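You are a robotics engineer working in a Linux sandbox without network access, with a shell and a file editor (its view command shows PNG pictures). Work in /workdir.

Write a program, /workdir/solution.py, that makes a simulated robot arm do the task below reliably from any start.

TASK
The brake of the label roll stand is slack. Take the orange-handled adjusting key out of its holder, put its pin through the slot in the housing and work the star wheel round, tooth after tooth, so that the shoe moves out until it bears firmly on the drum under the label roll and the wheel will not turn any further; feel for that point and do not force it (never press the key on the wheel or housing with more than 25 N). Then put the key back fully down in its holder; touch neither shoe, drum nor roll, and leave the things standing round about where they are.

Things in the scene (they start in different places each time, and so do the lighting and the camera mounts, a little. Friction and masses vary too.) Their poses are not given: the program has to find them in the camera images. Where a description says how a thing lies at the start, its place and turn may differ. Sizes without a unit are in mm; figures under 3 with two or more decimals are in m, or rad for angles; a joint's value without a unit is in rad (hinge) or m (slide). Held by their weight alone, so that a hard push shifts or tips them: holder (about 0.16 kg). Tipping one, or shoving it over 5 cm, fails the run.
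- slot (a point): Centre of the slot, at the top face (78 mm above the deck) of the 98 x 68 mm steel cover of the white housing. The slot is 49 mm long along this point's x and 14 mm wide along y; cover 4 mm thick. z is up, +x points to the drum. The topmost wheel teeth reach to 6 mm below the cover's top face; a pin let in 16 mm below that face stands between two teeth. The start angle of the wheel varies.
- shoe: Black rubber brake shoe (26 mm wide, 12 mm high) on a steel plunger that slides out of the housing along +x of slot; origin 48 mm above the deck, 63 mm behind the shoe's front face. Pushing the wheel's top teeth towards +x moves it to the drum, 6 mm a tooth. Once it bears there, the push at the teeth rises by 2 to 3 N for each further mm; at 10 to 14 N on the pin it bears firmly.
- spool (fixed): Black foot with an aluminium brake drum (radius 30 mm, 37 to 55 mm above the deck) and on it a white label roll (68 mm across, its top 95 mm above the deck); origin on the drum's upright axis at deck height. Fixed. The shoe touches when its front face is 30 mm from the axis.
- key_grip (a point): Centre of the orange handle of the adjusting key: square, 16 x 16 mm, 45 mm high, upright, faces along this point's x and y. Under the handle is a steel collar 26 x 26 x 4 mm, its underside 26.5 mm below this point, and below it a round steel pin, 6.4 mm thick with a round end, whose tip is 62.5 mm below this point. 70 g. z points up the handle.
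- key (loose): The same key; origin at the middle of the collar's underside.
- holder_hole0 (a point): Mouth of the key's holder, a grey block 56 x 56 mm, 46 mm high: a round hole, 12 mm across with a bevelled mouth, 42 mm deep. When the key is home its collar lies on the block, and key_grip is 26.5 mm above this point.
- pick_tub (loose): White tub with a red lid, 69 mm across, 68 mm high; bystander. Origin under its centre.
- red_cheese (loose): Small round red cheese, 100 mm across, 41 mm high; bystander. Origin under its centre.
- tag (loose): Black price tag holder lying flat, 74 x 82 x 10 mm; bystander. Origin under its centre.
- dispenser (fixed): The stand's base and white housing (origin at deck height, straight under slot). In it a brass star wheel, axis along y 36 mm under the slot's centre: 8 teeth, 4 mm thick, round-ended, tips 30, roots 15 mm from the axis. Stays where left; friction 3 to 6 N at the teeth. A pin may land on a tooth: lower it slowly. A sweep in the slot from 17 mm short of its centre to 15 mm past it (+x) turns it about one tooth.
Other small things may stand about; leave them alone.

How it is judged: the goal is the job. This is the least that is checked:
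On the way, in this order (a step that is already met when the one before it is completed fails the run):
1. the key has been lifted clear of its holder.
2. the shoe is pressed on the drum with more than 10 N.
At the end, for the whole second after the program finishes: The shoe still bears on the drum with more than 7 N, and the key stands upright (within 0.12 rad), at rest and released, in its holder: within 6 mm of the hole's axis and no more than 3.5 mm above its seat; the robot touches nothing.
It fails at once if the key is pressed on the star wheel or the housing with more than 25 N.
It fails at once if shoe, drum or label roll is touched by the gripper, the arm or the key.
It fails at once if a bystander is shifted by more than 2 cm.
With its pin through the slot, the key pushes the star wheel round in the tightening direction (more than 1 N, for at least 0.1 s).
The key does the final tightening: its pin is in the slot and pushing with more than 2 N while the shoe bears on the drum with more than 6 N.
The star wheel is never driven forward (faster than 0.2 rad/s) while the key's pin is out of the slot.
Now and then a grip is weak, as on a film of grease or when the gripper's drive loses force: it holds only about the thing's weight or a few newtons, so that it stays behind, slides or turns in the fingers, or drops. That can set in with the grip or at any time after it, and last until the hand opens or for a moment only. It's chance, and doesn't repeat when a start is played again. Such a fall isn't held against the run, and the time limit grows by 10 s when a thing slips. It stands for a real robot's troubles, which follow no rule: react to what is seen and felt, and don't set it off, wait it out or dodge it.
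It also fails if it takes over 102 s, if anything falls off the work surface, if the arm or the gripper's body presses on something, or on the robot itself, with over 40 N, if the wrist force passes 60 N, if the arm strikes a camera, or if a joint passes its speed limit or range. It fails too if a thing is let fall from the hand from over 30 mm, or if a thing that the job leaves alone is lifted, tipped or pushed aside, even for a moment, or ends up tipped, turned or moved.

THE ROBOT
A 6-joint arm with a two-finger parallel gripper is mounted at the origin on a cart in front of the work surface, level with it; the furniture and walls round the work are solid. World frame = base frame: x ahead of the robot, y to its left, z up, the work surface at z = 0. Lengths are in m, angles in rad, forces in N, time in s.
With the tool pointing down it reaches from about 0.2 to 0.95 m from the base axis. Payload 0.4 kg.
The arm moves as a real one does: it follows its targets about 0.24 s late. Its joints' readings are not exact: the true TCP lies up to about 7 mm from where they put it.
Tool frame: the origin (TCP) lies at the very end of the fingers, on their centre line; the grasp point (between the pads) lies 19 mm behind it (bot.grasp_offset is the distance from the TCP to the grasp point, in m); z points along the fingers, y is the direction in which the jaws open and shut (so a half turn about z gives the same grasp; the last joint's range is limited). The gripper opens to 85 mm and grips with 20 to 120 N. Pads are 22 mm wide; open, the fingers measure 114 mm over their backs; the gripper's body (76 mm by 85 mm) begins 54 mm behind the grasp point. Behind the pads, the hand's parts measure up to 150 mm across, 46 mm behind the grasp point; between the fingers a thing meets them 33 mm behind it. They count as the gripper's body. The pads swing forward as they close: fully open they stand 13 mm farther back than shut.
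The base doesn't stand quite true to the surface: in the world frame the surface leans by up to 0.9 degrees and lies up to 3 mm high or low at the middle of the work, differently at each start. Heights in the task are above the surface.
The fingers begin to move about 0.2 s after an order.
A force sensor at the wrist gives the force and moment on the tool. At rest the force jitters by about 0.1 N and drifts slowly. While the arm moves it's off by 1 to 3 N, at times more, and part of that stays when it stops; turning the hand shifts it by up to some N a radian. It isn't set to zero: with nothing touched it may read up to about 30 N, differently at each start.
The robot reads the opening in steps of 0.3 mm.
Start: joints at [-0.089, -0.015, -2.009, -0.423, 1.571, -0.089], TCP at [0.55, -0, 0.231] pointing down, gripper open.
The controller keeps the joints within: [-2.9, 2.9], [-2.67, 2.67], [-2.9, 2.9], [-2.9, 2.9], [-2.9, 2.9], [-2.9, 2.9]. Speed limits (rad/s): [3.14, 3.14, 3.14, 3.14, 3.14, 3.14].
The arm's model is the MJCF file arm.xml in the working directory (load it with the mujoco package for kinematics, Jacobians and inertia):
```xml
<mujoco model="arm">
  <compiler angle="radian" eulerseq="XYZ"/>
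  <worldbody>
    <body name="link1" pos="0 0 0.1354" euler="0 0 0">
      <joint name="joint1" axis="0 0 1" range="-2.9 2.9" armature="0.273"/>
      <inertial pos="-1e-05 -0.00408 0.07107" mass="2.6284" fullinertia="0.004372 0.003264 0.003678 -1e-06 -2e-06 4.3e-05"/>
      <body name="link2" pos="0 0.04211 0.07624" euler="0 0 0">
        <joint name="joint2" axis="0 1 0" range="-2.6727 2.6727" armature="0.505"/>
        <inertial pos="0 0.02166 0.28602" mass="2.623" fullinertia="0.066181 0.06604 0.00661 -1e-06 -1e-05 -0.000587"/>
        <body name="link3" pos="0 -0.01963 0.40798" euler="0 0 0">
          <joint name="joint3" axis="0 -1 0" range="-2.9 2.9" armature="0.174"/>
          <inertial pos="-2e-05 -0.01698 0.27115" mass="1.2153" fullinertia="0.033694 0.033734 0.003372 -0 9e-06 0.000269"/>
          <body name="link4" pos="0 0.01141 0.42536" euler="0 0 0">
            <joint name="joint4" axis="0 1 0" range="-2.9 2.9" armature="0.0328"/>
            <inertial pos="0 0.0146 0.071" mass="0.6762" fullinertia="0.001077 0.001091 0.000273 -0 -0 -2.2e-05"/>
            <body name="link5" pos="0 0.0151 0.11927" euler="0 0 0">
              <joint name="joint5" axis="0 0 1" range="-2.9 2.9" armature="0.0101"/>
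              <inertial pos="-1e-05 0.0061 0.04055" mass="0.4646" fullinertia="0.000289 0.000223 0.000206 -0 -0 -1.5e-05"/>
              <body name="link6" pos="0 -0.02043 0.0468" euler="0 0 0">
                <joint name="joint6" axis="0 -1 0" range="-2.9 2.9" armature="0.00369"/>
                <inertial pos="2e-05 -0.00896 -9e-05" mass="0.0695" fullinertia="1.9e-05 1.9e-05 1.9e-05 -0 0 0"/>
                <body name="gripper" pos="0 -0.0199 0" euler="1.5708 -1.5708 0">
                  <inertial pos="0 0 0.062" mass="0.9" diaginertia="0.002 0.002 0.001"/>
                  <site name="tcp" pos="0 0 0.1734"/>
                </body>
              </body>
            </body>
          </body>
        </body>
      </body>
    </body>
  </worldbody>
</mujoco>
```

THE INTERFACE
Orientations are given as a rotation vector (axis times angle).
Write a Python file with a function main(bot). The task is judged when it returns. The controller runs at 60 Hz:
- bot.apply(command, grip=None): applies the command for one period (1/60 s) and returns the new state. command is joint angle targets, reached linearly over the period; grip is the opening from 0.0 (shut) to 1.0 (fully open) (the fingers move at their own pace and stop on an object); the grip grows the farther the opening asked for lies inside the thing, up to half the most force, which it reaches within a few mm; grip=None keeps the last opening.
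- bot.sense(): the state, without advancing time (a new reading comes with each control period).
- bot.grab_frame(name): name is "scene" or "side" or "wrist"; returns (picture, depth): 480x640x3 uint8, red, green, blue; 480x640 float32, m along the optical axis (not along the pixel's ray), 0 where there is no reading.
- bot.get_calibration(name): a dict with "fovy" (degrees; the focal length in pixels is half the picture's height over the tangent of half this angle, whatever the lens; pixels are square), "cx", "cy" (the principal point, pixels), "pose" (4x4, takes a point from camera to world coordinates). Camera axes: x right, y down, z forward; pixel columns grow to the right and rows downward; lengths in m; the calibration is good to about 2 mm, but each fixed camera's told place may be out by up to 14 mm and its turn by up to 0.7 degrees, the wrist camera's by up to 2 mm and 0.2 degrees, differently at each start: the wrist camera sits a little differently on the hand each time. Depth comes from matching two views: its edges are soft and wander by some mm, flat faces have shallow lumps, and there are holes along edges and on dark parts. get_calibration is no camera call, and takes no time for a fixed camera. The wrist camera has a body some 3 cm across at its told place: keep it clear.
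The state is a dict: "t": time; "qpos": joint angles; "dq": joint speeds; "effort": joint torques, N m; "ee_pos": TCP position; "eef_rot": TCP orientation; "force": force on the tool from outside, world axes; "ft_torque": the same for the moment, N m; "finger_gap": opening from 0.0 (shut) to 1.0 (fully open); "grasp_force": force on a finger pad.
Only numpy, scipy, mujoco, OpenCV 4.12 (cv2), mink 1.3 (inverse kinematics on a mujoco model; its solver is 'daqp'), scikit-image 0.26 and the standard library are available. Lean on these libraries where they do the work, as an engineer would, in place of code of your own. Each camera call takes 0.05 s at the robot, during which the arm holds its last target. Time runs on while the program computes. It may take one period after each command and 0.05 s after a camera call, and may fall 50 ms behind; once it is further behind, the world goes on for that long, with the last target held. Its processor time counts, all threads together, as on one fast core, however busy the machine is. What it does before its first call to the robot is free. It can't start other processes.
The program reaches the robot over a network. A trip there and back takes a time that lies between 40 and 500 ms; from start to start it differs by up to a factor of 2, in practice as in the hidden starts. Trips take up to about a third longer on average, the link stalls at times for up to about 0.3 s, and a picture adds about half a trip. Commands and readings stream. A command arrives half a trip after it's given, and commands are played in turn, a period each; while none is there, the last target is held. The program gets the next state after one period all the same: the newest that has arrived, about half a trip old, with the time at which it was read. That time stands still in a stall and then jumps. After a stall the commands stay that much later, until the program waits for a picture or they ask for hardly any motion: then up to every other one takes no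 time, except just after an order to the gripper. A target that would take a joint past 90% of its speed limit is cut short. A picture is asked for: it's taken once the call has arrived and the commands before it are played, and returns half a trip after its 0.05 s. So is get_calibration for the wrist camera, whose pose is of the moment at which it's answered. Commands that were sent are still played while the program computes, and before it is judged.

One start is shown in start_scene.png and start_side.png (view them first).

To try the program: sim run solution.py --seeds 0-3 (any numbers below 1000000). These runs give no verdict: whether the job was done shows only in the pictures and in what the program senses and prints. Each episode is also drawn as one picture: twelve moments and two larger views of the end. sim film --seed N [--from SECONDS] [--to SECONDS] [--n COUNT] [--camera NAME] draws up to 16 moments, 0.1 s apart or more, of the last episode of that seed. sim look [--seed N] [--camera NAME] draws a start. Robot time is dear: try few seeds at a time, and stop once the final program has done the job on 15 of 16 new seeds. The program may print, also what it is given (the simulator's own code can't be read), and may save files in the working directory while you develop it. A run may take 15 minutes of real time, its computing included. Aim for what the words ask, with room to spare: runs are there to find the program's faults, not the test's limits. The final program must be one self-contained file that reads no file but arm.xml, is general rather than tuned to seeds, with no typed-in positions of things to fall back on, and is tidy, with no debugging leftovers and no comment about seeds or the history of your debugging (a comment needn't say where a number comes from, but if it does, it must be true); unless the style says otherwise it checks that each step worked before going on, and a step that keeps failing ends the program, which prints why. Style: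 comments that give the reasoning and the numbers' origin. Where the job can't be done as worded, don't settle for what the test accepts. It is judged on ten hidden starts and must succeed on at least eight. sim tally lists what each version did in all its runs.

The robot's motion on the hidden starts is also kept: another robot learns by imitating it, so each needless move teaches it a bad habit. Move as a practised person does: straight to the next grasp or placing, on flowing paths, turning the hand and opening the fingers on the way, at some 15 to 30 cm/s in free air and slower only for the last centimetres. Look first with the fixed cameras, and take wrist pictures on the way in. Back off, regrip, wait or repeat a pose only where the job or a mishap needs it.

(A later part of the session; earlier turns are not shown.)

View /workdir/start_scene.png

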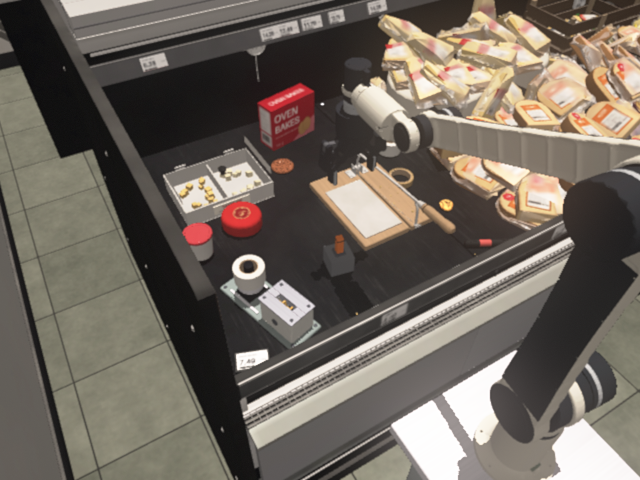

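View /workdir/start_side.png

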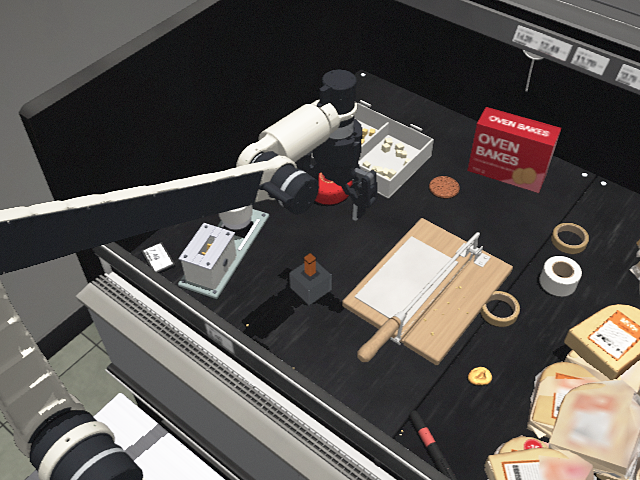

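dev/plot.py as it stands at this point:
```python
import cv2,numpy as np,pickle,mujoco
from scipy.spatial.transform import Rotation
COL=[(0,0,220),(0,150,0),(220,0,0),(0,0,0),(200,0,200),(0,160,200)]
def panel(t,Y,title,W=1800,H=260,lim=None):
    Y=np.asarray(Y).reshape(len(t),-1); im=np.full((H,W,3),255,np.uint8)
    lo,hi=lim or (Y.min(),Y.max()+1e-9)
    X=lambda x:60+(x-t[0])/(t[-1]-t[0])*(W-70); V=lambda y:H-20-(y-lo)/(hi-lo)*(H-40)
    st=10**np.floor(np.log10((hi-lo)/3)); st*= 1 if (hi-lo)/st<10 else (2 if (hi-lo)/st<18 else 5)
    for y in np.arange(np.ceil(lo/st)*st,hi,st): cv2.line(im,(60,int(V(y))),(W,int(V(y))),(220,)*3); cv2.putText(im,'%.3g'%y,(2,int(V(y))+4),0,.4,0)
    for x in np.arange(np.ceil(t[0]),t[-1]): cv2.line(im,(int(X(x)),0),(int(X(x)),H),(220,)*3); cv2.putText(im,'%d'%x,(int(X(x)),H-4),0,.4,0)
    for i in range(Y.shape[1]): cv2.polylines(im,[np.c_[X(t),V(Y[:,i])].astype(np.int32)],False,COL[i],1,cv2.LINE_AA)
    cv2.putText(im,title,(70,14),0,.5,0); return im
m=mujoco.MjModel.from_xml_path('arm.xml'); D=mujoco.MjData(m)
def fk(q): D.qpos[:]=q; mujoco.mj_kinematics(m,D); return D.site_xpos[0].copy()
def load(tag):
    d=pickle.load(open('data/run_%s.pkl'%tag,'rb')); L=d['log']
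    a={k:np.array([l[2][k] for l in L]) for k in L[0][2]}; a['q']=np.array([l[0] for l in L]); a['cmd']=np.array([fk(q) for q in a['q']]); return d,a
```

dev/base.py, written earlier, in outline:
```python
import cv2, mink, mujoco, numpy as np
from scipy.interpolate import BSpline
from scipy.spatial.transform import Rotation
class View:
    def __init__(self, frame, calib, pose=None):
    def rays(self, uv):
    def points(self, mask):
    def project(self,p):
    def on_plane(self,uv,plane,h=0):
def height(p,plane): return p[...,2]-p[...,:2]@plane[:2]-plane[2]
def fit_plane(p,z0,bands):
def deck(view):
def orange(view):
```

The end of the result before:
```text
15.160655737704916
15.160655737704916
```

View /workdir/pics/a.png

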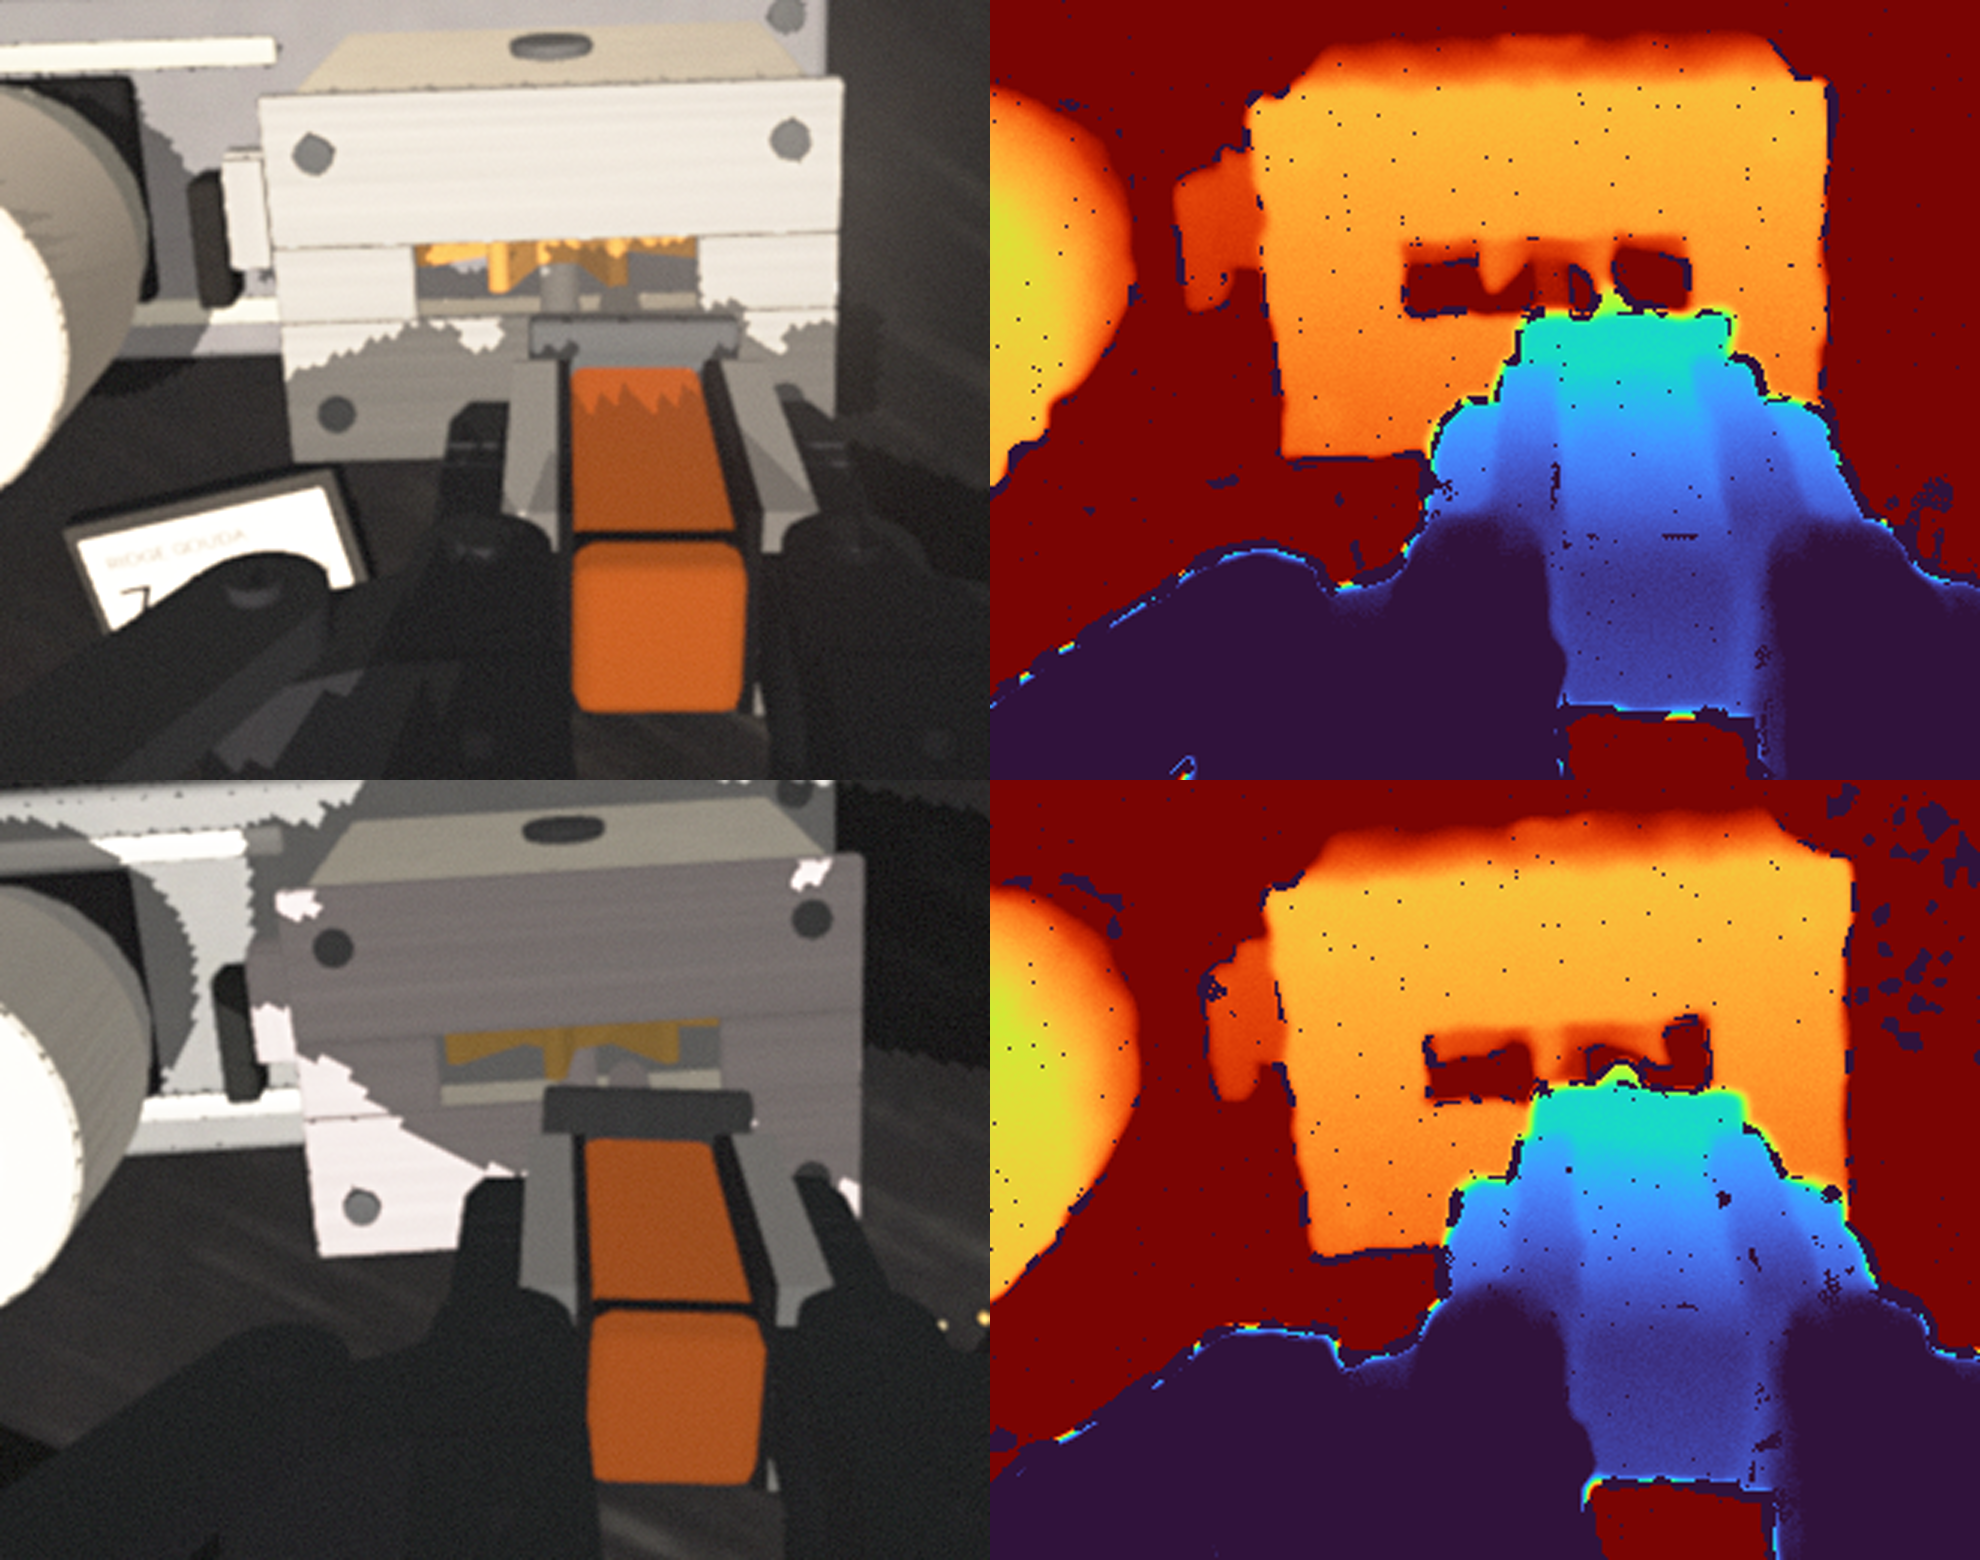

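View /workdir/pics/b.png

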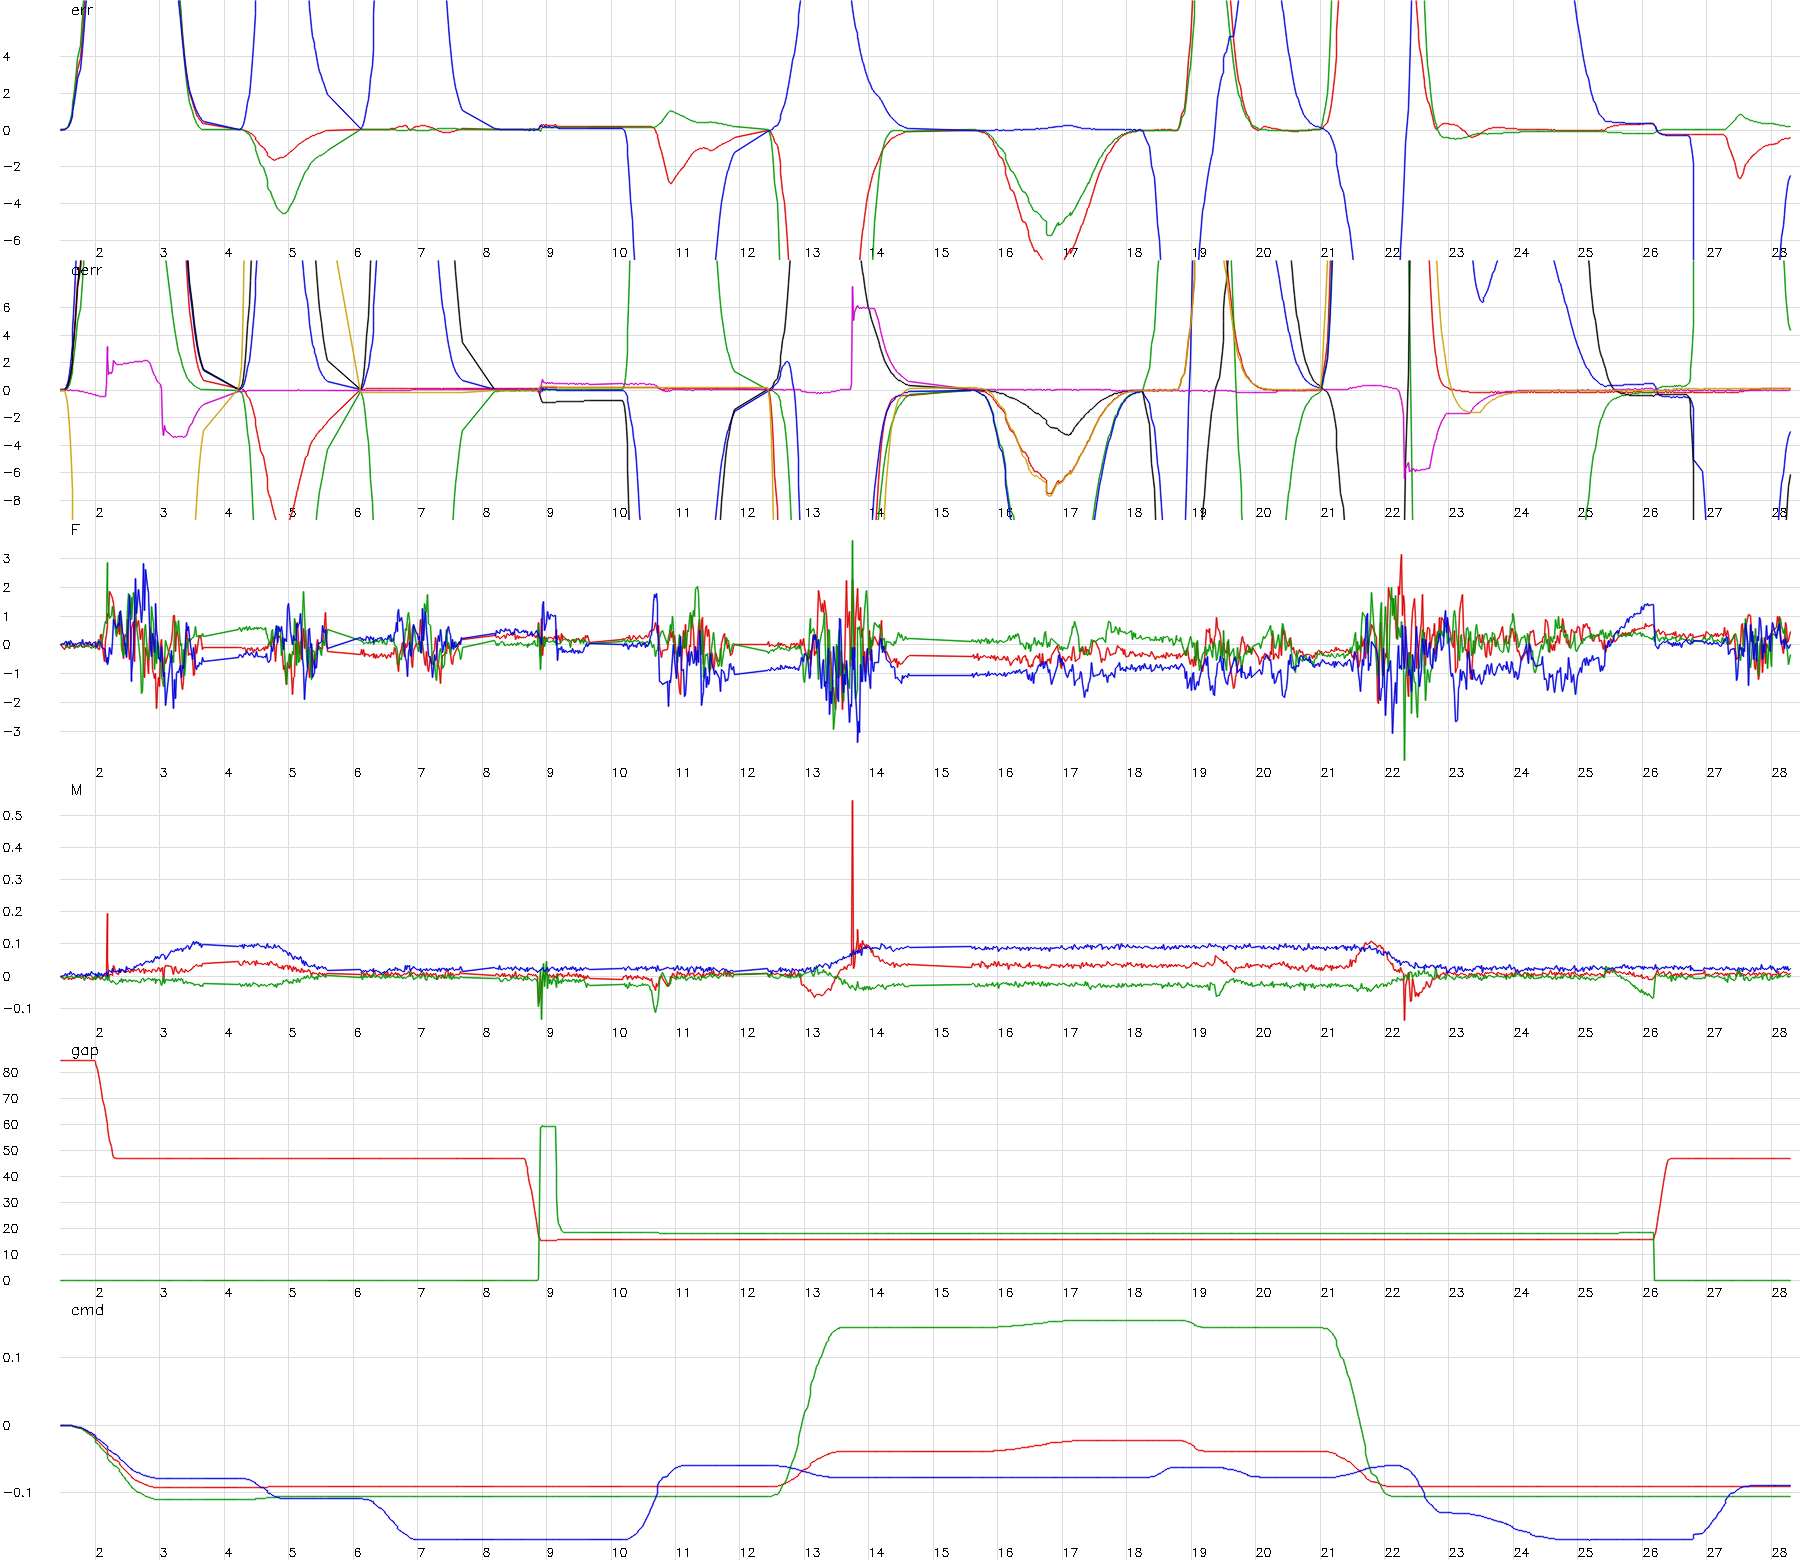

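```bash
cd /workdir; cat > dev/p2.py <<'E'
import sys; sys.path.insert(0,'dev')
from plot import *
from base import *
for tag in ['4880','4377']:
    d,a=load(tag); t=a['t']
    print(tag,[(round(t[i],1),round(a['grasp_force'][i],1),round(a['finger_gap'][i]*85,1)) for i in range(0,len(t),45)])
    # lag model: sent index vs state
    i=np.arange(len(t)); print('dt stats',np.unique(np.round(np.diff(t)*120),return_counts=True))
    cw,s=d['cal']['wrist']
    def T(s):
        M=np.eye(4);M[:3,:3]=Rotation.from_rotvec(s['eef_rot']).as_matrix();M[:3,3]=s['ee_pos'];return M
    mount=np.linalg.inv(T(s))@cw['pose']; print(mount.round(5))
    for k,(n,f,s,_) in enumerate(d['frames']):
        if n!='wrist': continue
        v=View(f,cw,T(s)@mount); pl=deck(v); p=v.points(orange(v)); 
        q=(p-s['ee_pos'])@T(s)[:3,:3]; m=np.linalg.norm(q[:,:2],axis=1)<.025; p=p[m];q=q[m]
        top=q[:,2]<np.percentile(q[:,2],15)+.002
        print(k,'deck',pl.round(4),'z@tcp %.4f'%(pl@[*s['ee_pos'][:2],1]),'top world',p[top].mean(0).round(4),'tool',(q[top].mean(0)*1e3).round(1))
d,a=load('4377'); t=a['t']
cv2.imwrite('pics/b.png',np.vstack([panel(t,(a['ee_pos']-a['cmd'])*1e3,'err',lim=(-6,6)),panel(t,(a['qpos']-a['q'])*1e3,'qerr',lim=(-8,8)),panel(t,a['force']-a['force'][0],'F'),panel(t,np.c_[a['finger_gap']*85,a['grasp_force']],'gap')]))
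E
python dev/p2.py
```

View /workdir/pics/b.png

```text
4880 [(np.float64(1.4), np.float64(0.0), np.float64(85.0)), (np.float64(2.2), np.float64(0.0), np.float64(56.3)), (np.float64(3.0), np.float64(0.0), np.float64(46.8)), (np.float64(4.3), np.float64(0.0), np.float64(46.8)), (np.float64(5.0), np.float64(0.0), np.float64(46.8)), (np.float64(6.3), np.float64(0.0), np.float64(46.8)), (np.float64(7.0), np.float64(0.0), np.float64(46.8)), (np.float64(8.2), np.float64(0.0), np.float64(46.8)), (np.float64(9.0), np.float64(59.3), np.float64(15.2)), (np.float64(10.2), np.float64(18.3), np.float64(15.7)), (np.float64(11.0), np.float64(18.0), np.float64(15.7)), (np.float64(11.7), np.float64(18.0), np.float64(15.7)), (np.float64(12.9), np.float64(18.1), np.float64(15.7)), (np.float64(13.7), np.float64(18.0), np.float64(15.7)), (np.float64(14.4), np.float64(18.0), np.float64(15.7)), (np.float64(16.1), np.float64(18.0), np.float64(15.7)), (np.float64(16.8), np.float64(18.0), np.float64(15.7)), (np.float64(17.7), np.float64(18.0), np.float64(15.7)), (np.float64(18.4), np.float64(18.0), np.float64(15.7)), (np.float64(19.1), np.float64(18.0), np.float64(15.7)), (np.float64(19.9), np.float64(18.0), np.float64(15.7)), (np.float64(20.6), np.float64(18.0), np.float64(15.7)), (np.float64(21.4), np.float64(18.0), np.float64(15.7)), (np.float64(22.2), np.float64(18.0), np.float64(15.7)), (np.float64(22.9), np.float64(18.1), np.float64(15.7)), (np.float64(23.6), np.float64(18.1), np.float64(15.7)), (np.float64(24.3), np.float64(18.1), np.float64(15.7)), (np.float64(25.1), np.float64(18.1), np.float64(15.7)), (np.float64(25.9), np.float64(18.3), np.float64(15.7)), (np.float64(26.6), np.float64(0.0), np.float64(46.8)), (np.float64(27.4), np.float64(0.0), np.float64(46.8)), (np.float64(28.2), np.float64(0.0), np.float64(46.8))]
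dt stats (array([  0.,   1.,   2.,   3.,   4.,   5.,   6.,   7.,   8.,   9.,  10.,
        11.,  16.,  59.,  61.,  62.,  65., 116.]), array([  98,  102, 1085,   44,   27,   15,    6,    8,    5,    1,    2,
          3,    1,    1,    2,    1,    1,    1]))
[[-2.9000e-04 -9.5775e-01 -2.8760e-01  7.2730e-02]
 [ 1.0000e+00 -1.8000e-04 -4.1000e-04 -9.8800e-03]
 [ 3.4000e-04 -2.8760e-01  9.5775e-01 -1.4252e-01]
 [ 0.0000e+00  0.0000e+00  0.0000e+00  1.0000e+00]]
2 deck [-0.0063  0.0013  0.0078] z@tcp 0.0048 top world [ 0.4568 -0.1049  0.0996] tool [-3.2 -4.3 50.4]
3 deck [-0.0073  0.0013  0.0079] z@tcp 0.0044 top world [ 0.456  -0.1049  0.0992] tool [-1.2 -0.4 20.7]
4 deck [-0.0068  0.0005  0.0076] z@tcp 0.0044 top world [ 0.4562 -0.1052  0.0992] tool [ -0.9  -0.1 -40.3]
5 deck [-0.0064  0.0005  0.0075] z@tcp 0.0045 top world [ 0.4564 -0.1044  0.0994] tool [ -1.   -0.8 -40.4]
6 deck [-0.0067  0.0009  0.0081] z@tcp 0.0049 top world [ 0.4562 -0.1045  0.2091] tool [ -1.   -0.8 -40.3]
7 deck [-0.0068  0.0043  0.007 ] z@tcp 0.0042 top world [0.509  0.1463 0.1909] tool [ -1.1  -0.7 -40.1]
9 deck [-0.0067  0.0011  0.0083] z@tcp 0.0051 top world [ 0.4566 -0.1047  0.0999] tool [-0.6 -0.6 38.7]
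4377 [(np.float64(0.9), np.float64(0.0), np.float64(85.0)), (np.float64(1.6), np.float64(0.0), np.float64(46.8)), (np.float64(2.4), np.float64(0.0), np.float64(46.8)), (np.float64(3.4), np.float64(0.0), np.float64(46.8)), (np.float64(4.2), np.float64(0.0), np.float64(46.8)), (np.float64(5.3), np.float64(0.0), np.float64(46.8)), (np.float64(6.0), np.float64(0.0), np.float64(46.8)), (np.float64(7.1), np.float64(0.0), np.float64(46.8)), (np.float64(7.8), np.float64(58.7), np.float64(15.2)), (np.float64(8.9), np.float64(58.7), np.float64(15.2)), (np.float64(9.6), np.float64(58.4), np.float64(15.2)), (np.float64(10.4), np.float64(58.4), np.float64(15.2)), (np.float64(11.4), np.float64(58.4), np.float64(15.2)), (np.float64(12.2), np.float64(58.5), np.float64(15.2)), (np.float64(13.0), np.float64(58.5), np.float64(15.2)), (np.float64(14.4), np.float64(58.5), np.float64(15.2)), (np.float64(14.9), np.float64(58.5), np.float64(15.2)), (np.float64(15.9), np.float64(58.5), np.float64(15.2)), (np.float64(16.6), np.float64(58.5), np.float64(15.2)), (np.float64(17.4), np.float64(58.5), np.float64(15.2)), (np.float64(18.1), np.float64(58.5), np.float64(15.2)), (np.float64(18.9), np.float64(58.5), np.float64(15.2)), (np.float64(19.6), np.float64(58.5), np.float64(15.2)), (np.float64(20.4), np.float64(58.5), np.float64(15.2)), (np.float64(21.1), np.float64(58.5), np.float64(15.2)), (np.float64(21.8), np.float64(58.5), np.float64(15.2)), (np.float64(22.6), np.float64(58.6), np.float64(15.2)), (np.float64(23.4), np.float64(58.6), np.float64(15.2)), (np.float64(24.1), np.float64(58.7), np.float64(15.2)), (np.float64(24.9), np.float64(0.0), np.float64(46.8)), (np.float64(25.6), np.float64(0.0), np.float64(46.8)), (np.float64(26.4), np.float64(0.0), np.float64(46.8))]
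dt stats (array([ 0.,  1.,  2.,  3.,  4.,  5.,  6.,  7.,  8., 10., 12., 25., 35.,
       39., 40., 83.]), array([  78,  149, 1024,   73,   39,   14,   10,    6,    1,    1,    1,
          1,    1,    2,    2,    1]))
[[-3.1000e-04 -9.5775e-01 -2.8759e-01  7.2730e-02]
 [ 1.0000e+00 -2.0000e-04 -4.2000e-04 -9.8800e-03]
 [ 3.5000e-04 -2.8759e-01  9.5775e-01 -1.4253e-01]
 [ 0.0000e+00  0.0000e+00  0.0000e+00  1.0000e+00]]
2 deck [ 0.0215  0.0085 -0.0108] z@tcp 0.0003 top world [0.4902 0.054  0.0949] tool [-1.8  3.3 55.3]
3 deck [ 0.0222  0.0083 -0.0112] z@tcp 0.0002 top world [0.4903 0.0539 0.0948] tool [ 0.  -0.2 20.4]
4 deck [ 0.0212  0.0123 -0.0111] z@tcp -0.0001 top world [0.4921 0.0499 0.0913] tool [  3.9  -1.4 -37. ]
5 deck [ 0.0207  0.0148 -0.011 ] z@tcp 0.0000 top world [0.4903 0.0498 0.0938] tool [  3.7   0.6 -39.4]
6 deck [ 0.0224  0.0079 -0.011 ] z@tcp 0.0004 top world [0.4895 0.0531 0.2047] tool [  0.3   0.6 -40.6]
7 deck [ 0.0206  0.0104 -0.0111] z@tcp 0.0009 top world [0.4828 0.188  0.187 ] tool [  0.4   0.6 -40.8]
9 deck [ 0.0224  0.0082 -0.011 ] z@tcp 0.0004 top world [0.4888 0.0529 0.095 ] tool [ 0.6  1.3 39.1]
```

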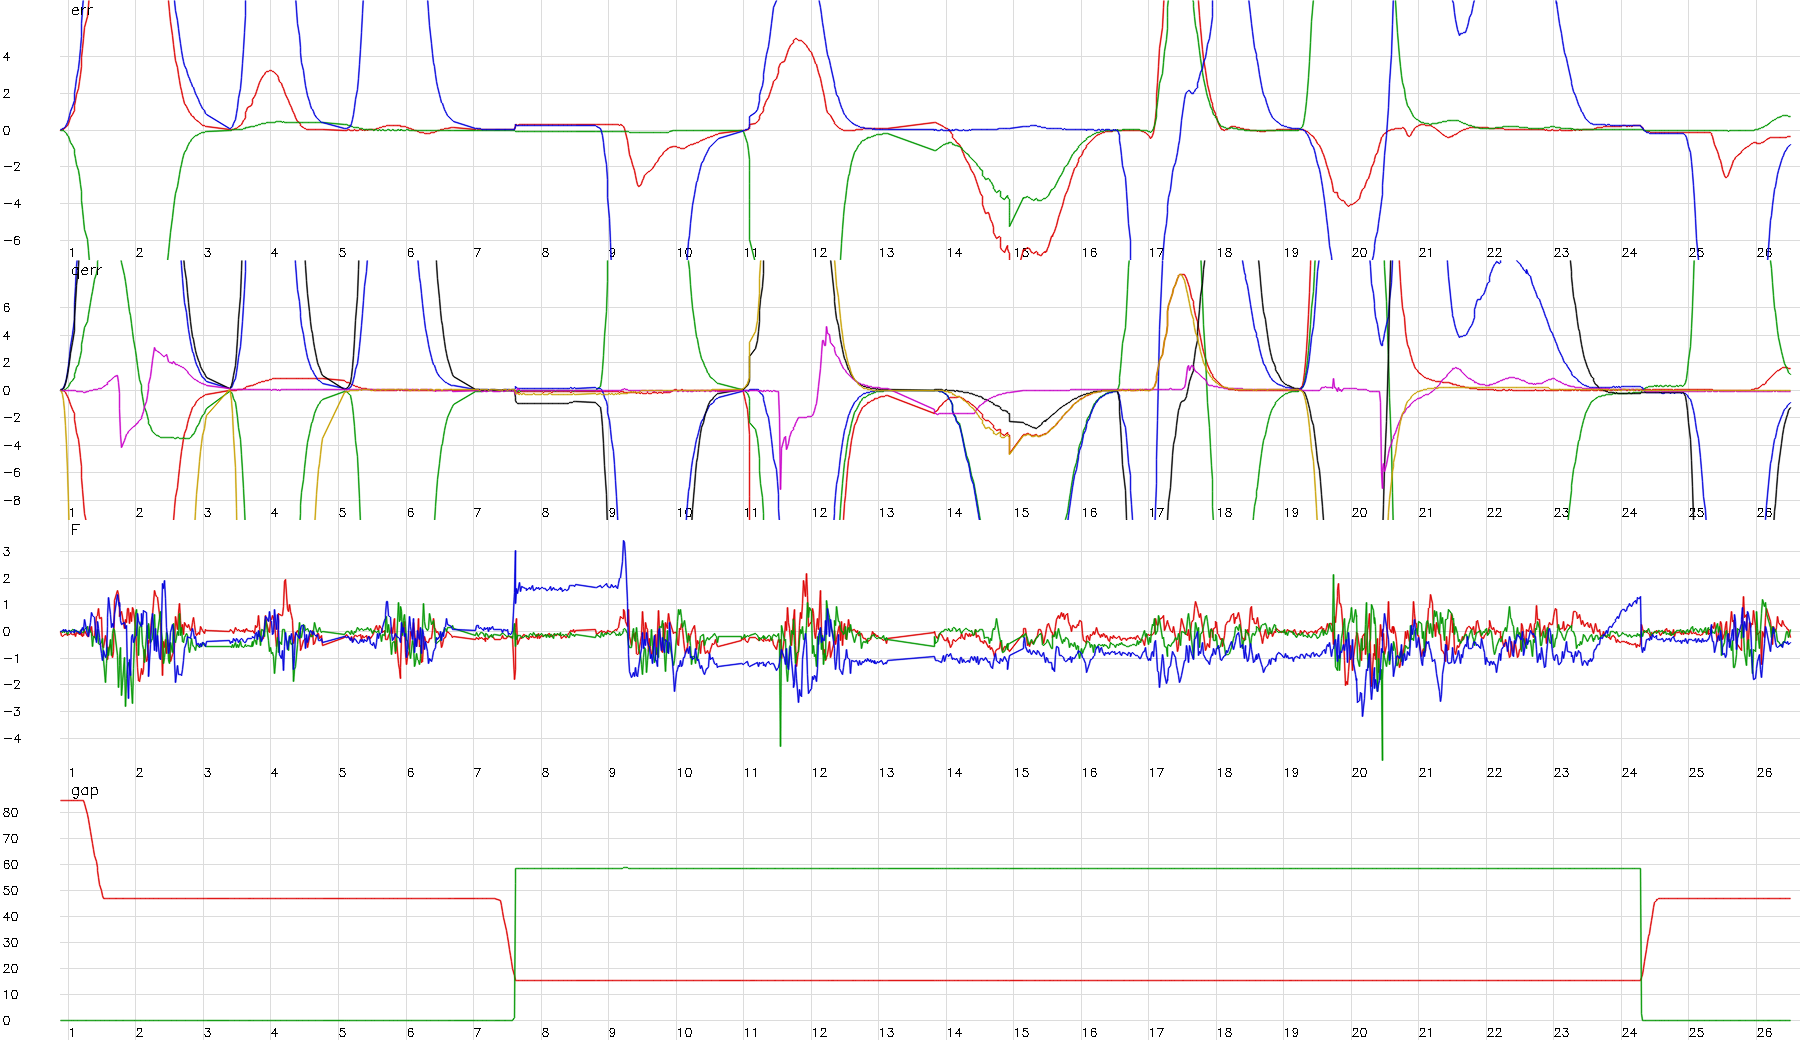

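```bash
cd /workdir; cat > dev/p3.py <<'E'
import sys; sys.path.insert(0,'dev')
from plot import *
from base import *
from scipy.optimize import least_squares
from scipy.signal import lfilter
def T(s):
    M=np.eye(4);M[:3,:3]=Rotation.from_rotvec(s['eef_rot']).as_matrix();M[:3,3]=s['ee_pos'];return M
ims=[]
for tag in ['4880','4377']:
    d,a=load(tag); ks=[f[3] for f in d['frames']]
    for (i0,i1) in [(ks[1],ks[2]),(ks[3],ks[4]),(ks[5],ks[6]),(ks[6],ks[7])]:
        out=[]
        for j in range(6):
            q=a['q'][i0:i1,j]; y=a['qpos'][i0:i1,j]; t=a['t'][i0:i1]; tc=t[0]+np.arange(len(q))/60
            if np.ptp(q)<.03: out.append('      -         '); continue
            def r(x):
                al=np.exp(-1/60/x[1]); f=lfilter([1-al],[1,-al],q-q[0])+q[0]
                return np.interp(t-x[0],tc,f)-y
            s=least_squares(r,[.3,.1],bounds=([0,.01],[1,1])); out.append('d%.3f tau%.3f %.1f'%(*s.x,s.fun.std()*1e3))
        print(tag,*out,sep=' | ')
    cw,s=d['cal']['wrist']; mount=np.linalg.inv(T(s))@cw['pose']
    n,f,s,_=d['frames'][7]; v=View(f,cw,T(s)@mount); pl=deck(v)
    p=v.points(v.hsv[...,2]>60); p=p[(abs(height(p,pl)-.078)<.002)&(np.linalg.norm(p[:,:2]-s['ee_pos'][:2],axis=1)<.07)]
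    print('cover h',np.median(height(p,pl)),fit_plane(p,np.median(p[:,2]),[.003,.001])); r=cv2.minAreaRect(p[:,:2].astype(np.float32)); print(r)
    an=np.radians(r[2] if r[1][0]>r[1][1] else r[2]-90); gx,gy=np.meshgrid(np.arange(-60,170,.125)*1e-3,np.arange(-45,45,.125)*1e-3)
    X=r[0][0]+gx*np.cos(an)-gy*np.sin(an); Y=r[0][1]+gx*np.sin(an)+gy*np.cos(an)
    uv=v.project(np.stack([X,Y,pl[0]*X+pl[1]*Y+pl[2]+np.median(height(p,pl))],-1)).astype(np.float32)
    im=cv2.remap(v.rgb[...,::-1].copy(),uv[...,0],uv[...,1],cv2.INTER_CUBIC)
    for x in range(0,im.shape[1],80): im[::4,x]=(0,255,0)
    for y in range(40,im.shape[0],80): im[y,::4]=(0,255,0)
    ims.append(im)
    if tag=='4880':
        n,f,s,_=d['frames'][3]; v=View(f,cw,T(s)@mount); p=v.points(v.hsv[...,2]>100); p=p[(p[:,2]>.11)&(p[:,1]<-.13)]
        s=d['frames'][4][2]; q=(p-s['ee_pos'])@T(s)[:3,:3]; q=q[abs(q[:,0])<.02]; print('handle in tool',np.percentile(q,[1,50,99],axis=0).round(4))
cv2.imwrite('pics/a.png',np.vstack(ims))
E
python dev/p3.py
```

View /workdir/pics/a.png

```text
4880 | d0.487 tau0.118 0.5 | d0.459 tau0.143 0.1 | d0.457 tau0.152 0.6 | d0.454 tau0.163 0.6 |       -          | d0.452 tau0.154 1.5
4880 |       -          | d0.416 tau0.169 1.7 | d0.408 tau0.170 0.5 | d0.409 tau0.176 2.2 |       -          |       -         
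4880 |       -          | d0.445 tau0.137 0.2 | d0.461 tau0.150 0.9 | d0.434 tau0.145 0.9 |       -          |       -         
4880 | d0.462 tau0.124 0.7 | d0.453 tau0.152 0.8 | d0.446 tau0.141 0.4 | d0.450 tau0.186 0.7 |       -          | d0.448 tau0.136 1.6
cover h 0.07797612676294688 [-0.00610163  0.005006    0.08449978]
((0.5138072967529297, 0.15664860606193542), (0.09667138010263443, 0.06748203933238983), 36.99012756347656)
handle in tool [[-0.0164  0.0249 -0.1015]
 [ 0.0058  0.0623 -0.0735]
 [ 0.0196  0.0816 -0.0575]]
4377 | d0.392 tau0.087 0.5 |       -          | d0.307 tau0.147 0.5 | d0.305 tau0.157 0.3 |       -          | d0.302 tau0.148 3.4
4377 |       -          | d0.347 tau0.137 0.2 | d0.355 tau0.127 0.1 | d0.343 tau0.143 0.5 |       -          |       -         
4377 |       -          | d0.347 tau0.148 0.8 | d0.374 tau0.149 0.6 | d0.336 tau0.155 2.1 |       -          |       -         
4377 | d0.376 tau0.107 0.8 | d0.369 tau0.128 0.5 | d0.347 tau0.140 0.1 | d0.373 tau0.130 0.4 |       -          | d0.361 tau0.118 0.1
cover h 0.07788928690525601 [0.0212935  0.01074124 0.06644704]
((0.4845006763935089, 0.19883480668067932), (0.0964498370885849, 0.06710055470466614), 33.01850509643555)
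```

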